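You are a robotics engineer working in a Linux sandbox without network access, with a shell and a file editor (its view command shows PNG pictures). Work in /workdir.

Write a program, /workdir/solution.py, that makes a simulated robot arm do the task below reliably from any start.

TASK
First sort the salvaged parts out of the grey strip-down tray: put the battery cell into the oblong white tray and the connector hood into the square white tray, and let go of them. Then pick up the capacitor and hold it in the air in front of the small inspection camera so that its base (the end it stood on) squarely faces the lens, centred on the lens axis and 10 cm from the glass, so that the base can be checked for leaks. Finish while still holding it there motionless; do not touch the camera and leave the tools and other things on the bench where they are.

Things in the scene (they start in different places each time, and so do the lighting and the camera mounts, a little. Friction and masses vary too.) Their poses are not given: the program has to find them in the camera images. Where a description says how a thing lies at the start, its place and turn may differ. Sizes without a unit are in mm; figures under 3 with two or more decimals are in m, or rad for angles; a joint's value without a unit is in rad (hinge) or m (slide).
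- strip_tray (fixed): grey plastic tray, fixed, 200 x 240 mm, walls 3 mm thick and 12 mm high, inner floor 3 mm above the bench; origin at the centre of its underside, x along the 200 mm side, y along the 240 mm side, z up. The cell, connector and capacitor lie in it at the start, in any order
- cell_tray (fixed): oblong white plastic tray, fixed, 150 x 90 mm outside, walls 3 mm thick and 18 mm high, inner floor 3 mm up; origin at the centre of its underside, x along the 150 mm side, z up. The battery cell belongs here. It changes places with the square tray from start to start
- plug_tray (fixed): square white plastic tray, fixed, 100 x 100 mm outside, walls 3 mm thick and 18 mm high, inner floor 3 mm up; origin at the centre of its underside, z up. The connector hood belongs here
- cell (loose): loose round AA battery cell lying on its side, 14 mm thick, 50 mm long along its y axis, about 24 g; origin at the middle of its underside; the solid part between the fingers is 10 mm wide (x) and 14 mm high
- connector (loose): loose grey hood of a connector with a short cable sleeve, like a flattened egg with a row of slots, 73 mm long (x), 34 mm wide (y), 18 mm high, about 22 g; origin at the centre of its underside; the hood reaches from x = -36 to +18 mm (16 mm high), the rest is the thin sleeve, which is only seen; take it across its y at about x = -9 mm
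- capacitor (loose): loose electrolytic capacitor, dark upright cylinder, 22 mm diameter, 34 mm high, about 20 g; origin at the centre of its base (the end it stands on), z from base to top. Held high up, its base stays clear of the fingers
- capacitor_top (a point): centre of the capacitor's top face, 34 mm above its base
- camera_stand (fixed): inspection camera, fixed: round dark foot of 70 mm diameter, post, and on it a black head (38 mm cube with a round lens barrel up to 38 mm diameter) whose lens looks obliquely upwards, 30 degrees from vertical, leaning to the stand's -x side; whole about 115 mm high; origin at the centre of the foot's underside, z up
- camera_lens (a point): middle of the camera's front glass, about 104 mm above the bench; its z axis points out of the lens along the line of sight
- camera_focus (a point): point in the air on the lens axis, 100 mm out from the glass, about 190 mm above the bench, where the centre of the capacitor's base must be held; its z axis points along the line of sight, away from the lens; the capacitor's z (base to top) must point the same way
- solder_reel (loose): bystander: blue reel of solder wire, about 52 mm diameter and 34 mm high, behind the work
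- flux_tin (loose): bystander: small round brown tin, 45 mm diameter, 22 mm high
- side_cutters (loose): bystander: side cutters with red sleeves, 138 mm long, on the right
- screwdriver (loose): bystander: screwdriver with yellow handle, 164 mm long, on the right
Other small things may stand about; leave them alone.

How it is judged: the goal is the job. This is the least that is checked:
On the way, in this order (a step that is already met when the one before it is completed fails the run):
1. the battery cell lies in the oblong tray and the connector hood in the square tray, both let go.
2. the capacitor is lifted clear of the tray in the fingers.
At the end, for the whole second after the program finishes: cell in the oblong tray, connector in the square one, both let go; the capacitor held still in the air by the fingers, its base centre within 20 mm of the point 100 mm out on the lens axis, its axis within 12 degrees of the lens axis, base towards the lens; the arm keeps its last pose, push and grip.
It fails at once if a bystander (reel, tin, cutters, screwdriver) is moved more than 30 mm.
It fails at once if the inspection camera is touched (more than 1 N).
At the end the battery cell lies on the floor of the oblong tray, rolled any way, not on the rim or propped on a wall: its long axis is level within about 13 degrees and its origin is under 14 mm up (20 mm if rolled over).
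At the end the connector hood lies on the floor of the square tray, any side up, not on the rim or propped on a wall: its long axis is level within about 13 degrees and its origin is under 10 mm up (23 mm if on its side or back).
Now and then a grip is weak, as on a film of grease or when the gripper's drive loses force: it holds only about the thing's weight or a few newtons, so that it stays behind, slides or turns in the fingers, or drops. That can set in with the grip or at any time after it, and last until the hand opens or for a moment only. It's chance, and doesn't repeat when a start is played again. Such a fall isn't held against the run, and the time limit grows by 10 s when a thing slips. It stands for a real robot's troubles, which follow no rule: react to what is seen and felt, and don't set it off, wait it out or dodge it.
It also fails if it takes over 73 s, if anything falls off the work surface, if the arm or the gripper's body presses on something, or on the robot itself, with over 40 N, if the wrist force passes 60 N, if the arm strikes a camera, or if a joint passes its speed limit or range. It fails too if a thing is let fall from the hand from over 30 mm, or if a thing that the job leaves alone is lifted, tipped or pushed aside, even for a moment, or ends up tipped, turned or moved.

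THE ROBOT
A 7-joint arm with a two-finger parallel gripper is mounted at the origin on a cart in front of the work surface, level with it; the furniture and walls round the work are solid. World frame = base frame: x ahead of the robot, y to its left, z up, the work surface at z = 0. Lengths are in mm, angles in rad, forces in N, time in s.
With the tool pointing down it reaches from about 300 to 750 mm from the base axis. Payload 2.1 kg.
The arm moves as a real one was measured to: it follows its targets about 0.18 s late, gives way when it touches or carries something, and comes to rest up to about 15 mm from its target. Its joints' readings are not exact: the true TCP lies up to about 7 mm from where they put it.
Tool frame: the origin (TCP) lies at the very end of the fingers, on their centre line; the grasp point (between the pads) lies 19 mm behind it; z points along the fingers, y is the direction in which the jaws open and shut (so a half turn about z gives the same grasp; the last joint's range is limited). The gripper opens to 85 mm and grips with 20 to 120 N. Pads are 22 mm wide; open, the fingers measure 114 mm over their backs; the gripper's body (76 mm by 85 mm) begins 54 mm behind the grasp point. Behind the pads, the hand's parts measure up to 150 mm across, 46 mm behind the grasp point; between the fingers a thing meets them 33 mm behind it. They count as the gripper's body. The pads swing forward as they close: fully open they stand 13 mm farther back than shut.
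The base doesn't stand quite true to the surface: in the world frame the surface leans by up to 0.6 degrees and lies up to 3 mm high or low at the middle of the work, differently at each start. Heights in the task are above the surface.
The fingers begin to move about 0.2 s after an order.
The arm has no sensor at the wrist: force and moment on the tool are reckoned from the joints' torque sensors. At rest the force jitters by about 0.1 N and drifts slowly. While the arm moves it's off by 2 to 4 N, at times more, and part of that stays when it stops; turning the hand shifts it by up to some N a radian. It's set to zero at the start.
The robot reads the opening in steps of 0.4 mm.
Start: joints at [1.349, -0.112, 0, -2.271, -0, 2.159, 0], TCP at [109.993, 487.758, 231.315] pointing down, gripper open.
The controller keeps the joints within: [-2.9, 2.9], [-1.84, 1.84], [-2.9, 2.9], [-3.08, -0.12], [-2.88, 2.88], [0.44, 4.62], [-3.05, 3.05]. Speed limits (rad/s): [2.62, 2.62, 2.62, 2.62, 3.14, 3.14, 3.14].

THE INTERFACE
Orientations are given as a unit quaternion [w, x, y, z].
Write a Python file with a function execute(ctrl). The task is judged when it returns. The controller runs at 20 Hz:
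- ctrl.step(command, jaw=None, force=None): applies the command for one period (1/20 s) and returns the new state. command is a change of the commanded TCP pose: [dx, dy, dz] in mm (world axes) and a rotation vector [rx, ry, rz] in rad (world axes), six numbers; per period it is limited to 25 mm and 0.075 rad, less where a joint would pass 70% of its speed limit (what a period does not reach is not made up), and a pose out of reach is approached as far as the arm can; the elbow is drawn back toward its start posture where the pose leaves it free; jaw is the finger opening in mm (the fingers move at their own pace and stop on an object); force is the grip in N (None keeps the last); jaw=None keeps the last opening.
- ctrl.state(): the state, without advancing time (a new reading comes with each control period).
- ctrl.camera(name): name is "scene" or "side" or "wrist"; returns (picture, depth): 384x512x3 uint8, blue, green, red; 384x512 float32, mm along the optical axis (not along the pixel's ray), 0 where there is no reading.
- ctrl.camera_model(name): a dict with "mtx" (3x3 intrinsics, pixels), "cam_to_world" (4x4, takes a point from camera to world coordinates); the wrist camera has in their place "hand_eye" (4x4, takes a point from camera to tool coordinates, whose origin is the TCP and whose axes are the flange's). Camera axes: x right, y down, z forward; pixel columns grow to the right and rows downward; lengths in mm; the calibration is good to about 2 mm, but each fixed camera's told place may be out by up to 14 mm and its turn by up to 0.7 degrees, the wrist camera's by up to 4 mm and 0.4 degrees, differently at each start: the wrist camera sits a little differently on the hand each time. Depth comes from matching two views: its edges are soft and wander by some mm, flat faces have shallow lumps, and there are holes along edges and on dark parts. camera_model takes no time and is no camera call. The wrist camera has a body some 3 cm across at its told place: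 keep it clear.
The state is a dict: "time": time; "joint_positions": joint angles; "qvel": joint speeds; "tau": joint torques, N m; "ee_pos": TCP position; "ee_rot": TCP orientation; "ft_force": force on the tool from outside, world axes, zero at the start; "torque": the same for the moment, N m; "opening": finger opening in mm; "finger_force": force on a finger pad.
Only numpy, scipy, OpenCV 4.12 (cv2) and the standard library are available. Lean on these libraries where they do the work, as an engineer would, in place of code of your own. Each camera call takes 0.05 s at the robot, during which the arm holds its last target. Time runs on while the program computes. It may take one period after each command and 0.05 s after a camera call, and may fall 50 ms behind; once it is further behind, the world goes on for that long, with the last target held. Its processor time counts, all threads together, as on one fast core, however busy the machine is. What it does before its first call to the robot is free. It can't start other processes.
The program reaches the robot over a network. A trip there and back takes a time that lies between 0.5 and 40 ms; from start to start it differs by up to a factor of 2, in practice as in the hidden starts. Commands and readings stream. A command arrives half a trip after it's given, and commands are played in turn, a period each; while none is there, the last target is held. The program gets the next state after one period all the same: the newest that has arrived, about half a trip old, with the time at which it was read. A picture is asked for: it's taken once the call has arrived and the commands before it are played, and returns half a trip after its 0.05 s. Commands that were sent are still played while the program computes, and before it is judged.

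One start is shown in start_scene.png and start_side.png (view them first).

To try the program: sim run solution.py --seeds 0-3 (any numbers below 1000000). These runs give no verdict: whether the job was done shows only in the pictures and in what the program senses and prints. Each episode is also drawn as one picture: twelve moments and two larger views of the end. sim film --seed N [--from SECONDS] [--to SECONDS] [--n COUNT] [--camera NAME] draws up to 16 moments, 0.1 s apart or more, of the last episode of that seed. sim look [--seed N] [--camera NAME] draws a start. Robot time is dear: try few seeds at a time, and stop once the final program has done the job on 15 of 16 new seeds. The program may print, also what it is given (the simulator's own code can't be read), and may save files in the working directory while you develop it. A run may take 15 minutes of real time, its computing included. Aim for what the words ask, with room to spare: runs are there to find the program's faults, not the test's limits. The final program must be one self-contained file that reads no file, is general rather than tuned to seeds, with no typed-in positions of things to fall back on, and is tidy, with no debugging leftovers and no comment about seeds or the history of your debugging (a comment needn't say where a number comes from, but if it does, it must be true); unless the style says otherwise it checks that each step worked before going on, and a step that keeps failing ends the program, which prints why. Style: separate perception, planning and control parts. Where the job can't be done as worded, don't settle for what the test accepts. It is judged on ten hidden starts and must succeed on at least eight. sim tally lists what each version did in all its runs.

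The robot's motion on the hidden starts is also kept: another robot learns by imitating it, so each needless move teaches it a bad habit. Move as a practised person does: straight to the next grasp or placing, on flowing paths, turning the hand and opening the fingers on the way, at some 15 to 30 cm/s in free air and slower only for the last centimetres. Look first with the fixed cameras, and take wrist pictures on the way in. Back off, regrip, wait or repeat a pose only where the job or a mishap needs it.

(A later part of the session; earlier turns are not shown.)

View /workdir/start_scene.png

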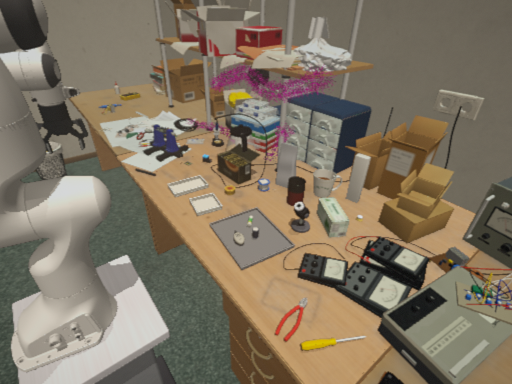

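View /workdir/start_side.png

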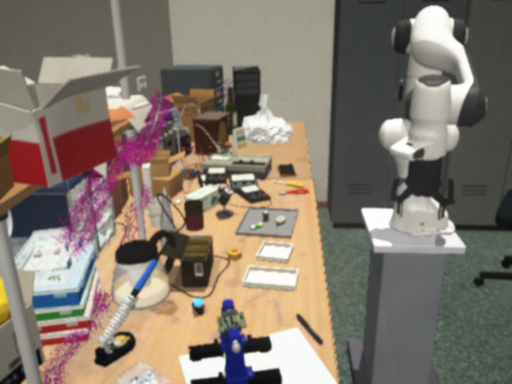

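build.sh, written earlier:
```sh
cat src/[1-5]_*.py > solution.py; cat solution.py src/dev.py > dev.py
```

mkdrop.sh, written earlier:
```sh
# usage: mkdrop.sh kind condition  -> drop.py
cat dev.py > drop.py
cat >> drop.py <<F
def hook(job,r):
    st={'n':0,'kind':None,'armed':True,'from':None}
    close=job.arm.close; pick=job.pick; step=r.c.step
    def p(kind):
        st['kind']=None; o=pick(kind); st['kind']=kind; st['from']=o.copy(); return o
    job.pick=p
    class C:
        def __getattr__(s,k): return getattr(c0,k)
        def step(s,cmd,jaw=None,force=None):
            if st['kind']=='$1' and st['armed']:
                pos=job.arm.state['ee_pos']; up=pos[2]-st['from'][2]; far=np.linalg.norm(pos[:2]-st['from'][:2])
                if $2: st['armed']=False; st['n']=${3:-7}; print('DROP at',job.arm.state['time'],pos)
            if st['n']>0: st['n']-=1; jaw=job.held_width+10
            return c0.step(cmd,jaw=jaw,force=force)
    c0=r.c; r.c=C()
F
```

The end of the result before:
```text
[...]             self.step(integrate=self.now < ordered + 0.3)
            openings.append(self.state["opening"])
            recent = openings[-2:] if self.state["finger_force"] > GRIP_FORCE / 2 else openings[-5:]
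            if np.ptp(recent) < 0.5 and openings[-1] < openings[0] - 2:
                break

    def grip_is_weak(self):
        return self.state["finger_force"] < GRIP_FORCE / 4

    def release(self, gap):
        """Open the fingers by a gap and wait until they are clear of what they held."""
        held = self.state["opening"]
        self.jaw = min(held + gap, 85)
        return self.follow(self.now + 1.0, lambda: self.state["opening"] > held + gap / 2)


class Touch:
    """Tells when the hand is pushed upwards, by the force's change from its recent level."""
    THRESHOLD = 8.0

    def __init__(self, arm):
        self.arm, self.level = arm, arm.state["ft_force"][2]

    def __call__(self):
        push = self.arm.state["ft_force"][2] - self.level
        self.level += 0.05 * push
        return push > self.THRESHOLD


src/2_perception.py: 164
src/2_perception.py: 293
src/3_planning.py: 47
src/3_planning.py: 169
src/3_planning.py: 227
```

```bash
cd /workdir && cat build.sh && wc -l src/* && cat src/1_head.py src/2_perception.py
```

```bash
cd /workdir && cat src/3_planning.py src/4_control.py
```

```bash
cd /workdir && cat src/5_job.py; cat src/dev.py; cat mkdrop.sh; sim tally
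```

```text
cat src/[1-5]_*.py > solution.py; cat solution.py src/dev.py > dev.py
   73 src/1_head.py
  547 src/2_perception.py
  246 src/3_planning.py
  168 src/4_control.py
  272 src/5_job.py
   28 src/dev.py
 1334 total
"""Sort the cell and the connector into their trays, then show the capacitor's base
to the inspection camera.

Perception turns pictures into poses, planning turns poses into grasps and paths, control
makes the arm follow the paths, and the job strings these together and checks each step.

Lengths are in mm, angles in rad, times in s. A hand pose is [x, y, z, yaw, pitch, roll]:
with pitch and roll at zero the fingers point down, and pitch tips them towards the tool's +x.
"""
from dataclasses import dataclass

import cv2
import numpy as np
from scipy.ndimage import binary_opening, center_of_mass, gaussian_filter1d
from scipy.optimize import least_squares
from scipy.spatial.transform import Rotation

cv2.setNumThreads(1)

# Outer length, outer width and wall height of each tray.
TRAYS = {"strip": (200, 240, 12), "oblong": (150, 90, 18), "square": (100, 100, 18)}
TRAY_FLOOR = 3.0
# Length, width and height of each part's solid body as it lies on its side.
PARTS = {"cell": (50, 14, 14), "connector": (54, 34, 16), "capacitor": (34, 22, 22)}
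SLEEVE = 18.0
BELONGS_IN = {"cell": "oblong", "connector": "square"}

LENS_HEIGHT = 104.0
LENS_TILT = np.radians(30)
LENS_OVERHANG = 23.0            # from the stand's post to the middle of the glass
FOOT_RADIUS = 35.0
FOCUS_DISTANCE = 100.0

UP = np.array([0.0, 0.0, 1.0])


class Failure(Exception):
    """The job cannot go on."""


def heading(angle):
    return np.array([np.cos(angle), np.sin(angle)])


def bearing(vector):
    return np.arctan2(vector[1], vector[0])


def wrap(angle, period=2 * np.pi):
    return (angle + period / 2) % period - period / 2


def to_local(xy, origin, angle):
    """Plane coordinates in a frame at `origin` that is turned by `angle`."""
    c, s = heading(angle)
    return (xy - origin) @ np.array([[c, -s], [s, c]])


def box_distance(points, half_size):
    """Signed distance from points to a box centred on the origin, negative inside."""
    excess = np.abs(points) - half_size
    return np.linalg.norm(np.maximum(excess, 0), axis=-1) + np.minimum(excess.max(axis=-1), 0)


def orientation(pose):
    return Rotation.from_euler("ZYX", [pose[3], -pose[4], pose[5] + np.pi])


def pose_of(position, rotation, near_yaw):
    yaw, pitch, roll = rotation.as_euler("ZYX")
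    return np.r_[position, near_yaw + wrap(yaw - near_yaw), -pitch, wrap(roll - np.pi)]


# ======================================================================================
# Perception
# ======================================================================================

@dataclass
class Tray:
    kind: str
    centre: np.ndarray          # middle of the underside
    yaw: float

    def outside(self, xy):
        """Distance from the middle line of the walls, negative within the tray."""
        half = np.array(TRAYS[self.kind][:2]) / 2 - 1.5
        return box_distance(to_local(xy, self.centre[:2], self.yaw), half)

    def rim(self):
        """Points along the inner and outer top edges of the walls."""
        length, width, height = TRAYS[self.kind]
        corners = np.array([cv2.boxPoints((tuple(self.centre[:2]), (length - less, width - less), np.degrees(self.yaw)))
                            for less in (0, 6)])
        xy = np.linspace(corners, np.roll(corners, 1, axis=1), int(max(length, width) / 5)).reshape(-1, 2)
        return np.c_[xy, np.full(len(xy), self.centre[2] + height)]


@dataclass
class Part:
    kind: str
    centre: np.ndarray          # middle of the solid body's upper face
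    yaw: float                  # towards the connector's sleeve or a lying capacitor's top
    support: float              # z of the surface under it
    slope: float = 0.0          # of the long axis
    on_edge: bool = False       # the connector lies on its narrow side
    upright: bool = False       # the capacitor stands on an end
    inverted: bool = False      # that end is its top
    ends_known: bool = True     # false if a lying capacitor was seen without either of its ends

    @property
    def size(self):
        """Length, width and height as it lies or stands."""
        length, width, height = PARTS[self.kind]
        if self.upright:
            return height, width, length
        return (length, height, width) if self.on_edge else (length, width, height)

    def matches(self, earlier):
        """Whether this can be a better sighting of a part that has not moved since."""
        return (np.linalg.norm(self.centre[:2] - earlier.centre[:2]) < 45
                and (self.size, self.inverted) == (earlier.size, earlier.inverted))

    def outline(self):
        """Points over the upper face."""
        length, width, _ = self.size
        along, across = np.meshgrid(np.linspace(-0.5, 0.5, 7) * length, np.linspace(-0.5, 0.5, 4) * width)
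        xy = to_local(np.c_[along.ravel(), across.ravel()], 0, -self.yaw)
        return self.centre + np.c_[xy, np.zeros(len(xy))]


@dataclass
class Lens:
    centre: np.ndarray
    axis: np.ndarray            # line of sight

    @property
    def focus(self):
        return self.centre + FOCUS_DISTANCE * self.axis

    def outline(self):
        """Points round the lens barrel and the head behind it."""
        circle = np.c_[heading(np.linspace(0, 2 * np.pi, 16)).T, np.zeros(16)]
        rings = [radius * circle - back * UP for radius, back in ((17, 0), (19, 14), (27, 28), (27, 45), (27, 62))]
        return self.centre + Rotation.align_vectors(self.axis, UP)[0].apply(np.vstack(rings))


@dataclass
class Hold:
    """How the capacitor sits in the fingers, in tool coordinates."""
    centre: np.ndarray
    angle: float                # of its axis from the tool's -z towards +x

    @property
    def axis(self):
        return np.array([np.sin(self.angle), 0, -np.cos(self.angle)])

    @property
    def base(self):
        return self.centre - self.axis * PARTS["capacitor"][0] / 2

    def is_fit_to_show(self):
        """Whether it is nearly in line with the fingers and a good length of it is between the pads."""
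        return abs(self.angle) < np.radians(20) and self.centre[2] < 7 and abs(self.centre[0]) < 10


@dataclass
class Bench:
    """Everything known about the work."""
    trays: dict
    parts: dict
    lens: Lens
    clutter: np.ndarray         # points on all else that stands about
    level: float = 0.0          # z of the surface near the middle of the work
    registered: bool = False

    def register(self, shift):
        """Take out the fixed camera's placing error, once the wrist camera has shown it."""
        for thing in (*self.trays.values(), *self.parts.values(), self.lens):
            thing.centre = thing.centre + shift
        for part in self.parts.values():
            part.support += shift[2]
        self.clutter = self.clutter + shift
        self.level += shift[2]
        self.registered = True

    def floor(self, xy):
        """Height above the bench of the surface at xy."""
        return TRAY_FLOOR * np.any([tray.outside(xy) < 0 for tray in self.trays.values()], axis=0)

    def is_sorted(self, kind):
        part = self.parts[kind]
        return (kind in BELONGS_IN and part.slope < np.radians(7)
                and self.trays[BELONGS_IN[kind]].outside(part.outline()[:, :2]).max() < 3
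                and part.centre[2] - part.support < part.size[2] + 4)

    def obstacles(self, besides):
        return np.vstack([self.clutter, self.lens.outline(), *(tray.rim() for tray in self.trays.values()),
                          *(part.outline() for part in self.parts.values() if part.kind != besides)])


def rigid(position, rotation):
    matrix = np.eye(4)
    matrix[:3, :3], matrix[:3, 3] = rotation.as_matrix(), position
    return matrix


def back_project(depth, mtx, camera_pose, stride=1):
    """The point behind every `stride`-th pixel."""
    depth = depth[::stride, ::stride]
    rows, cols = np.indices(depth.shape, dtype=np.float32) * stride
    points = np.dstack([(cols - mtx[0, 2]) / mtx[0, 0] * depth, (rows - mtx[1, 2]) / mtx[1, 1] * depth, depth])
    return cv2.transform(points.astype(np.float32), camera_pose[:3])


def fit_plane(points, tolerances):
    """Coefficients of z = a x + b y + c, dropping outliers by ever tighter tolerances."""
    design = np.c_[points[:, :2], np.ones(len(points))]
    plane = np.array([0, 0, np.median(points[:, 2])])
    for tolerance in tolerances:
        close = np.abs(design @ plane - points[:, 2]) < tolerance
        if close.sum() > 10:
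            plane = np.linalg.lstsq(design[close], points[close, 2], rcond=None)[0]
    return plane


def blobs(mask, least):
    """Masks of the connected regions with at least so many pixels."""
    count, labels, stats, _ = cv2.connectedComponentsWithStats(mask.astype(np.uint8))
    return [labels == i for i in range(1, count) if stats[i, cv2.CC_STAT_AREA] >= least]


def grown(mask, size):
    return cv2.dilate(mask.astype(np.uint8), np.ones((size, size))) > 0


def hull(mask):
    return cv2.fillConvexPoly(np.zeros(mask.shape, np.uint8), cv2.convexHull(cv2.findNonZero(mask.astype(np.uint8))), 1) > 0


def principal_axes(points):
    """Mean, and the axes of spread as rows, widest first."""
    return points.mean(axis=0), np.linalg.eigh(np.cov(points.T))[1].T[::-1]


class View:
    """A colour and depth picture as points in the world, with heights above the bench."""

    def __init__(self, picture, depth, mtx, camera_pose, stride=1):
        self.mtx, self.camera_pose, self.stride = mtx, camera_pose, stride
        self.points = back_project(depth, mtx, camera_pose, stride)
        self.valid = depth[::stride, ::stride] > 0
        blue, green, red = cv2.split(picture[::stride, ::stride].astype(np.float32))
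        self.brightness = (blue + green + red) / 3
        self.warmth = (red - blue) / (self.brightness + 10)
        self.greenness = (green - np.maximum(red, blue)) / (self.brightness + 10)
        self.navy = (self.warmth < -0.1) & (self.brightness < 110)

    def level(self, surface_points, tolerances):
        self.plane = fit_plane(surface_points, tolerances)
        self.height = self.points[..., 2] - self.bench_z(self.points)

    def bench_z(self, xy):
        return xy[..., 0] * self.plane[0] + xy[..., 1] * self.plane[1] + self.plane[2]

    def on_plane(self, weights, plane):
        """Where the ray through the middle of the weighted pixels meets the plane z = a x + b y + c."""
        pixel = np.r_[np.array(center_of_mass(weights))[::-1] * self.stride, 1]
        eye, ray = self.camera_pose[:3, 3], self.camera_pose[:3, :3] @ np.linalg.solve(self.mtx, pixel)
        normal = np.r_[-plane[:2], 1]
        return eye + ray * (plane[2] - normal @ eye) / (normal @ ray)

    def near(self, point, radius):
        return self.valid & (np.hypot(self.points[..., 0] - point[0], self.points[..., 1] - point[1]) < radius)


# ---- The fixed camera: a first, coarse map of the whole bench ----

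class SceneView(View):
    REACH = (300, 880)          # distances from the base axis between which things are sought
    GRID = 3.0                  # cell size of top-down maps

    def __init__(self, picture, depth, model):
        super().__init__(picture, depth, model["mtx"], model["cam_to_world"])
        x, y, z = cv2.split(self.points)
        self.valid &= (x > self.REACH[0]) & (np.hypot(x, y) < self.REACH[1])
        low = self.valid & (np.abs(z) < 40)
        self.level(self.points[low], (20, 10, 5, 4))
        self.wood_warmth = np.median(self.warmth[low])
        self.neutral = self.valid & (self.warmth < 0.6 * self.wood_warmth)
        self.map_origin = np.array([self.REACH[0], -0.8 * self.REACH[1]])

    def top_down(self, image, height):
        """The image as it falls on a plane above the bench; columns go with x, rows with y."""
        cell_to_xy = np.array([[self.GRID, 0, self.map_origin[0]], [0, self.GRID, self.map_origin[1]], [0, 0, 1]])
        xy_to_world = np.array([[1, 0, 0], [0, 1, 0], self.plane + [0, 0, height], [0, 0, 1]])
        homography = self.mtx @ np.linalg.inv(self.camera_pose)[:3] @ xy_to_world @ cell_to_xy
        size = (int((self.REACH[1] - self.REACH[0]) / self.GRID), int(-2 * self.map_origin[1] / self.GRID))
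        return cv2.warpPerspective(image.astype(np.float32), homography, size,
                                   flags=cv2.INTER_LINEAR | cv2.WARP_INVERSE_MAP)

    def map_cells(self, shape):
        return np.dstack(np.indices(shape)[::-1]) * self.GRID + self.map_origin

    def silhouette(self, xy, height, radius):
        """The pixels covered by an upright cylinder on the bench."""
        ring = xy + radius * heading(np.linspace(0, 2 * np.pi, 12)).T
        points = np.vstack([np.c_[ring, self.bench_z(ring) + z, np.ones(12)] for z in (0, height)])
        pixels = points @ (self.mtx @ np.linalg.inv(self.camera_pose)[:3]).T
        outline = cv2.convexHull(np.round(pixels[:, :2] / pixels[:, 2:]).astype(np.int32))
        return cv2.fillConvexPoly(np.zeros(self.valid.shape, np.uint8), outline, 1) > 0

    def at_height(self, weights, height):
        """Where the ray through the middle of the weighted pixels is so high above the bench."""
        return self.on_plane(weights, self.plane + height * UP)[:2]


def survey_trays(view):
    """Match each tray's shape, at all turns, against a map of low, colourless surfaces and
    a map of thin ridges."""
    height = np.where(view.valid, view.height, 0).astype(np.float32)
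    ridges = np.clip(height - cv2.medianBlur(cv2.medianBlur(height, 5), 5), 0, 4) / 4
    plastic = view.neutral & (height < 22)
    plastic_map, ridge_map = view.top_down(plastic, 8), view.top_down(ridges * plastic, 11)
    cells = view.map_cells(plastic_map.shape)
    window = np.dstack(np.mgrid[-58:59, -58:59][::-1]) * view.GRID
    trays = {}
    for kind, (length, width, _) in TRAYS.items():
        best = 0.5
        margin = 58 - int((np.hypot(length, width) / 2 + 15) / view.GRID)
        patch = window[margin:len(window) - margin, margin:len(window) - margin]
        for yaw in np.arange(0, np.pi / 2 if length == width else np.pi, np.radians(7.5)):
            gap = Tray(kind, np.zeros(3), yaw).outside(patch)
            inside, border, rim = (m / np.float32(m.sum()) for m in (gap < 0, (gap > 6) & (gap < 15), abs(gap) < 5))
            score = cv2.filter2D(plastic_map, -1, inside - border) + cv2.filter2D(ridge_map, -1, rim - inside)
            if score.max() > best:
                best = score.max()
                trays[kind] = Tray(kind, np.r_[cells.reshape(-1, 2)[score.argmax()], 0], yaw)
        if kind not in trays:
            raise Failure(f"the {kind} tray is not to be seen")
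        plastic_map[trays[kind].outside(cells) < 3] = 0
    return trays


def survey_parts(view, tray):
    """The parts in the strip-down tray. They may overlap in the picture, so they are taken out
    one by one: the tall one, the green one, and the largest bump that is left."""
    inside = view.valid & (tray.outside(view.points[..., :2]) < -12)
    floor = fit_plane(view.points[inside], (10, 5, 3))
    rise = inside * (view.points[..., 2] - view.points[..., :2] @ floor[:2] - floor[2])

    def largest(mask, kind):
        found = max(blobs(mask, 3), key=np.sum, default=None)
        if found is None:
            raise Failure(f"the {kind} is not to be seen in the strip-down tray")
        return found

    def lying(kind, xy, mask):
        _, axes = principal_axes(view.points[mask & (rise > 0.55 * rise[mask].max())][:, :2])
        return Part(kind, np.r_[xy, TRAY_FLOOR + PARTS[kind][2]], bearing(axes[0]), TRAY_FLOOR)

    length, diameter, _ = PARTS["capacitor"]
    xy = view.at_height(largest(rise > max(21, 0.72 * rise.max()), "capacitor"), TRAY_FLOOR + 0.8 * length)
    capacitor = Part("capacitor", np.r_[xy, TRAY_FLOOR + length], 0.0, TRAY_FLOOR, upright=True)
    rise[view.silhouette(xy, TRAY_FLOOR + length, diameter / 2 + 2)] = 0

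    xy = view.at_height(largest(inside & (view.greenness > 0.55 * view.greenness[rise > 3].max()), "cell"), TRAY_FLOOR + 9)
    hood = largest((rise > 8) & ~view.near(xy, 28), "connector")
    hood_xy = view.at_height(hood, TRAY_FLOOR + 12)
    cell = lying("cell", xy, largest((rise > 4) & view.near(xy, 30) & ~grown(hood, 3), "cell"))
    return {"cell": cell, "connector": lying("connector", hood_xy, hood), "capacitor": capacitor}


def line_of_sight(azimuth):
    return np.r_[np.sin(LENS_TILT) * heading(azimuth), np.cos(LENS_TILT)]


def survey_lens(view):
    """The dark spot in a small white ring at lens height that has a round, dark foot under it."""
    typical = np.median(view.brightness[view.valid])
    foot_map = view.top_down(view.neutral & (view.height > 3) & (view.height < 45) & (view.brightness < typical), 8)
    radius = np.hypot(*np.mgrid[-16:17, -16:17]) * view.GRID
    disc, border = (m / np.float32(m.sum()) for m in (radius < FOOT_RADIUS, (radius > 39) & (radius < 48)))
    foot_score = cv2.filter2D(foot_map, -1, disc - border)
    cells = view.map_cells(foot_map.shape)
    pits = cv2.morphologyEx(view.brightness, cv2.MORPH_BLACKHAT, np.ones((5, 5)))
    best, lens = 0.3, None
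    for ring in blobs(view.neutral & (np.abs(view.height - LENS_HEIGHT) < 22) & (view.brightness > 0.9 * typical), 10):
        pit = pits * hull(ring)
        if pit.max() < 0.2 * typical:
            continue
        centre = view.at_height(pits * grown(pit == pit.max(), 3), LENS_HEIGHT)
        score = foot_score * (np.linalg.norm(cells - centre, axis=-1) < LENS_OVERHANG + 15)
        if score.max() > best:
            best = score.max()
            foot = cells[score > 0.9 * best].mean(axis=0)
            lens = Lens(np.r_[centre, LENS_HEIGHT], line_of_sight(bearing(centre - foot)))
    if lens is None:
        raise Failure("the inspection camera is not to be seen")
    return lens


def survey(view):
    trays = survey_trays(view)
    standing = view.valid & (view.height > 14) & (view.height < 350)
    clutter = np.c_[view.points[standing][:, :2], view.height[standing]]
    clutter = clutter[np.all([tray.outside(clutter[:, :2]) > 12 for tray in trays.values()], axis=0)]
    clutter = np.unique(np.round(clutter / 6), axis=0) * 6
    return Bench(trays, survey_parts(view, trays["strip"]), survey_lens(view), clutter)


# ---- The wrist camera: exact poses, relative to the hand ----

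def calibrate_wrist(depth, model, opening):
    """The hand-eye transform, shifted so that the wide-open pads appear where they are."""
    def peak(values, expected):
        counts, edges = np.histogram(values, np.arange(expected - 7, expected + 7, 0.1))
        return edges[gaussian_filter1d(counts.astype(float), 3).argmax()] + 0.05 - expected

    pad_edge, pad_back = -10.5, -50.7
    x, y, z = back_project(depth, model["mtx"], model["hand_eye"])[depth > 0].T
    pad = (z > -43) & (z < -20) & (np.abs(x) < 18)
    dy = (peak(y[pad], -opening / 2) + peak(y[pad], opening / 2)) / 2
    plate = np.abs(np.abs(y - dy) - opening / 2 - 3.5) < 2.2
    dx = peak(x[pad & plate], pad_edge)
    dz = peak(z[plate & (np.abs(x - dx - pad_edge - 6) < 4.5)], pad_back)
    hand_eye = model["hand_eye"].copy()
    hand_eye[:3, 3] -= dx, dy, dz
    return hand_eye


class WristView(View):
    def __init__(self, picture, depth, mtx, hand_eye, tool_pose, bench):
        super().__init__(picture, depth, mtx, tool_pose @ hand_eye, stride=2)
        self.tool_pose = tool_pose
        self.pixel_size = depth[::2, ::2] * 2 / mtx[0, 0]
        self.in_tool = back_project(depth, mtx, hand_eye, stride=2)
        self.at_hand = self.valid & (self.in_tool[..., 2] < 25) & (np.abs(self.in_tool[..., 0]) < 45)
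        self.valid &= ~grown(self.at_hand, 5)
        ground = self.points[self.valid & (np.abs(self.points[..., 2] - bench.level) < 20)][::12]
        if len(ground) < 30:
            raise Failure("the wrist camera does not see the bench")
        ground[:, 2] -= bench.floor(ground[:, :2])
        self.level(ground, (10, 4, 2, 1.5))

    def upper_faces(self):
        """Pixels on the tops of low things, thin walls and cables left out."""
        known = self.valid.astype(np.float32)
        weight = cv2.blur(known, (3, 3))[..., None]
        smooth = cv2.blur(self.points * known[..., None], (3, 3)) / np.maximum(weight, 0.01)
        normal = np.cross(cv2.Sobel(smooth, -1, 1, 0, ksize=1), cv2.Sobel(smooth, -1, 0, 1, ksize=1))
        flat = normal[..., 2] ** 2 > 0.33 * np.einsum("ijk,ijk->ij", normal, normal)
        height = smooth[..., 2] - self.bench_z(smooth)
        faces = flat & (height > 9) & (height < 48) & (weight[..., 0] > 0.3)
        size = int(np.clip(round(5 / np.median(self.pixel_size[self.valid])), 3, 4))
        return binary_opening(faces, np.ones((size, size)))


def recognise(view, face, bench):
    """The part that an upper face belongs to, or None; a face that is much cut off fits none."""
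    points = view.points[face].astype(float)
    plane = fit_plane(points, (4, 3, 3, 2.5, 2.5))
    rise = points[:, 2] - points[:, :2] @ plane[:2] - plane[2]
    points, rise = points[np.abs(rise) < 2.5], rise[np.abs(rise) < 2.5]
    if len(points) < 12:
        return None
    yaw = bearing(principal_axes(points[:, :2])[1][0])
    low, high = np.percentile(to_local(points[:, :2], 0, yaw), [1, 99], axis=0)
    length, width = high - low + np.median(view.pixel_size[face])
    xy = to_local((low + high) / 2, 0, -yaw)
    top, support = plane @ np.r_[xy, 1] + np.percentile(rise, 70), view.bench_z(xy) + bench.floor(xy)
    part = Part("", np.r_[xy, top], yaw, support, np.arctan(abs((plane - view.plane)[:2] @ heading(yaw))))
    height, navy = top - support, view.navy[face].mean() > 0.5
    if np.percentile(view.greenness[face], 80) > 0.12:
        part.kind = "cell" if 39 < length < 60 and width < 20 else ""
    elif abs(np.median(view.warmth[face])) > 0.5:
        return None
    elif 12 < width and length < 27 and abs(height - 34) < 4:
        part.kind, part.upright, part.inverted = "capacitor", True, navy
    elif navy and 25 < length < 42 and 8 < width < 25 and 17 < height < 33:
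        part.kind = "capacitor"
        turn_to_top(view, part)
    elif not navy and 42 < length < 62 and 10 < width < 36 and height > (13.5 if width > 22 else 28):
        part.kind, part.on_edge = "connector", width <= 22
        turn_to_sleeve(view, part)
    return part if part.kind else None


def turn_to_sleeve(view, part):
    half = PARTS["connector"][0] / 2
    close = view.near(part.centre, half + SLEEVE) & (view.points[..., 2] > part.support + 6)
    along, across = to_local(view.points[close][:, :2], part.centre[:2], part.yaw).T
    if np.sign(along[(np.abs(across) < 5) & (np.abs(along) > half + 3)]).sum() < 0:
        part.yaw += np.pi


def turn_to_top(view, part):
    """Tell a lying capacitor's silver top from its dark base by the end that faces the camera."""
    length, diameter, _ = PARTS["capacitor"]
    middle, eye = part.centre - UP * diameter / 2, view.camera_pose[:3, 3]
    if (eye - middle)[:2] @ heading(part.yaw) < 0:
        part.yaw += np.pi
    outward = np.r_[heading(part.yaw), 0]
    end = middle + outward * length / 2
    disc = view.valid & (np.linalg.norm(view.points - end, axis=-1) < 6.5)
    part.ends_known = outward @ (eye - end) > 0.4 * np.linalg.norm(eye - end) and disc.sum() > 5
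    if part.ends_known and view.navy[disc].mean() > 0.6:
        part.yaw += np.pi


def find_parts(view, bench, around, radius):
    """The parts within a circle, by kind. Look-alikes that stood there from the start don't count."""
    found = {}
    for face in blobs(view.upper_faces() & view.valid, 15):
        if face.sum() < 2500 and np.linalg.norm(view.points[face][:, :2].mean(axis=0) - around[:2]) < radius:
            part = recognise(view, face, bench)
            if part and np.linalg.norm(bench.clutter - part.centre, axis=1).min(initial=np.inf) > 11:
                found.setdefault(part.kind, []).append(part)
    return {kind: min(parts, key=lambda part: np.linalg.norm(part.centre - bench.parts[kind].centre))
            for kind, parts in found.items()}


def lies_flat_in(view, tray, kind):
    """Whether something as high as the part, and nothing higher, is seen on the tray's floor."""
    inside = view.near(tray.centre, 90)
    inside[inside] = tray.outside(view.points[inside][:, :2]) < -5
    rise = view.height[inside] - TRAY_FLOOR - PARTS[kind][2]
    area = view.pixel_size[inside] ** 2
    return area[np.abs(rise) < 4].sum() > 200 and area[(rise > 4) & (rise < 25)].sum() < 60


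def marked_end(view, part):
    """Positive if the connector's sleeve or the capacitor's bright top lies at the part's +x end."""
    half = PARTS[part.kind][0] / 2
    close = view.near(part.centre, half + SLEEVE) & (view.points[..., 2] > part.support + 6)
    along, across = to_local(view.points[close][:, :2], part.centre[:2], part.yaw).T
    if part.kind == "connector":
        return np.sign(along[(np.abs(across) < 5) & (np.abs(along) > half + 3)]).sum()
    return 1


def refine_tray(view, tray):
    """The tray fitted to the part of its rim that is in view; as it was if too little is."""
    wall = TRAYS[tray.kind][2]
    xy = view.points[view.valid & (np.abs(view.height - wall + 2) < 3.5)][:, :2].astype(float)
    xy = xy[np.abs(tray.outside(xy)) < 14]
    if len(xy) < 60:
        return tray
    xy = xy[::len(xy) // 200 + 1]

    def moved(change):
        centre = tray.centre[:2] + change[:2]
        return Tray(tray.kind, np.r_[centre, view.bench_z(centre)], tray.yaw + change[2] / 60)

    fit = least_squares(lambda change: np.r_[moved(change).outside(xy), 0.2 * change], np.zeros(3),
                        loss="cauchy", f_scale=2.5, max_nfev=15)
    return moved(fit.x) if np.mean(np.abs(fit.fun) < 3) > 0.5 else tray


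def refine_lens(view, lens):
    """The lens as the dark glass within its white ring, or None if it is hidden. Its bearing is
    the mean of two readings: the way the glass faces, and the way it overhangs the foot."""
    head = view.near(lens.centre, 45) & (np.abs(view.height - LENS_HEIGHT) < 22)
    if head.sum() < 50:
        return None
    bright = view.brightness > 0.6 * np.percentile(view.brightness[head], 97)
    spots = [spot for spot in blobs(~bright, 12) if spot.sum() < 120 and (spot & head).sum() > 4]
    glass = max(spots, key=lambda spot: (grown(spot, 5) & head & bright).sum(), default=None)
    if glass is None:
        return None
    front = grown(glass, 5) & head
    if front.sum() < 30:
        return None
    plane = fit_plane(view.points[front].astype(float), (15, 3, 1.5))
    centre, facing = view.on_plane(glass, plane), bearing(-plane)

    bench_normal = np.r_[-view.plane[:2], 1]
    below = (centre - LENS_HEIGHT * bench_normal)[:2]
    edge = view.points[view.near(below, 62) & (np.abs(view.height - 6) < 3)][:, :2]
    trials = facing + np.radians(np.arange(-25, 25.1, 0.5))
    feet = below - LENS_OVERHANG * heading(trials).T
    misfit = np.linalg.norm(edge - feet[:, None], axis=-1) - FOOT_RADIUS
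    support = np.exp(-(misfit / 2) ** 2).sum(axis=1)
    overhanging = trials[support.argmax()] if support.max() > 15 else facing
    lean = Rotation.align_vectors(bench_normal, UP)[0]
    return Lens(centre, lean.apply(line_of_sight((facing + overhanging) / 2)))


def expected_hold(part, grip):
    """How the capacitor sits in the fingers if gripping it has not disturbed it."""
    attitude = np.pi * part.inverted if part.upright else np.sign(np.cos(part.yaw - grip[3])) * np.pi / 2
    centre = orientation(grip).inv().apply(part.centre - UP * part.size[2] / 2 - grip[:3])
    return Hold(centre * [1, 0, 1], wrap(attitude + grip[4]))


def misalignment(lens, hold, tool_pose):
    """Distance of the capacitor's base from the focus, and angle of its axis from the line of sight."""
    rotation, position = tool_pose[:3, :3], tool_pose[:3, 3]
    return (np.linalg.norm(position + rotation @ hold.base - lens.focus),
            np.arccos(min(rotation @ hold.axis @ lens.axis, 1)))


def find_hold(view, last):
    """Fit the capacitor's section to the points midway between the pads; None if it is not there."""
    x, y, z = cv2.split(view.in_tool)
    strip = view.at_hand & (np.abs(y) < 4) & (z > -48) & (np.abs(x) < 35)
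    if strip.sum() < 25:
        return None
    section = np.c_[x[strip], z[strip]].astype(float)
    half = np.array(PARTS["capacitor"][:2]) / 2

    def misfit(guess):
        return box_distance(to_local(section, guess[:2], guess[2] / 20 - np.pi / 2), half)

    start = np.r_[last.centre[[0, 2]], 20 * last.angle]
    fits = [least_squares(misfit, start + [0, 0, turn], loss="cauchy", f_scale=1.0, max_nfev=20)
            for turn in (0, -8, 8)]
    fit = min(fits, key=lambda fit: fit.cost)
    return Hold(np.array([fit.x[0], 0, fit.x[1]]), fit.x[2] / 20)
```

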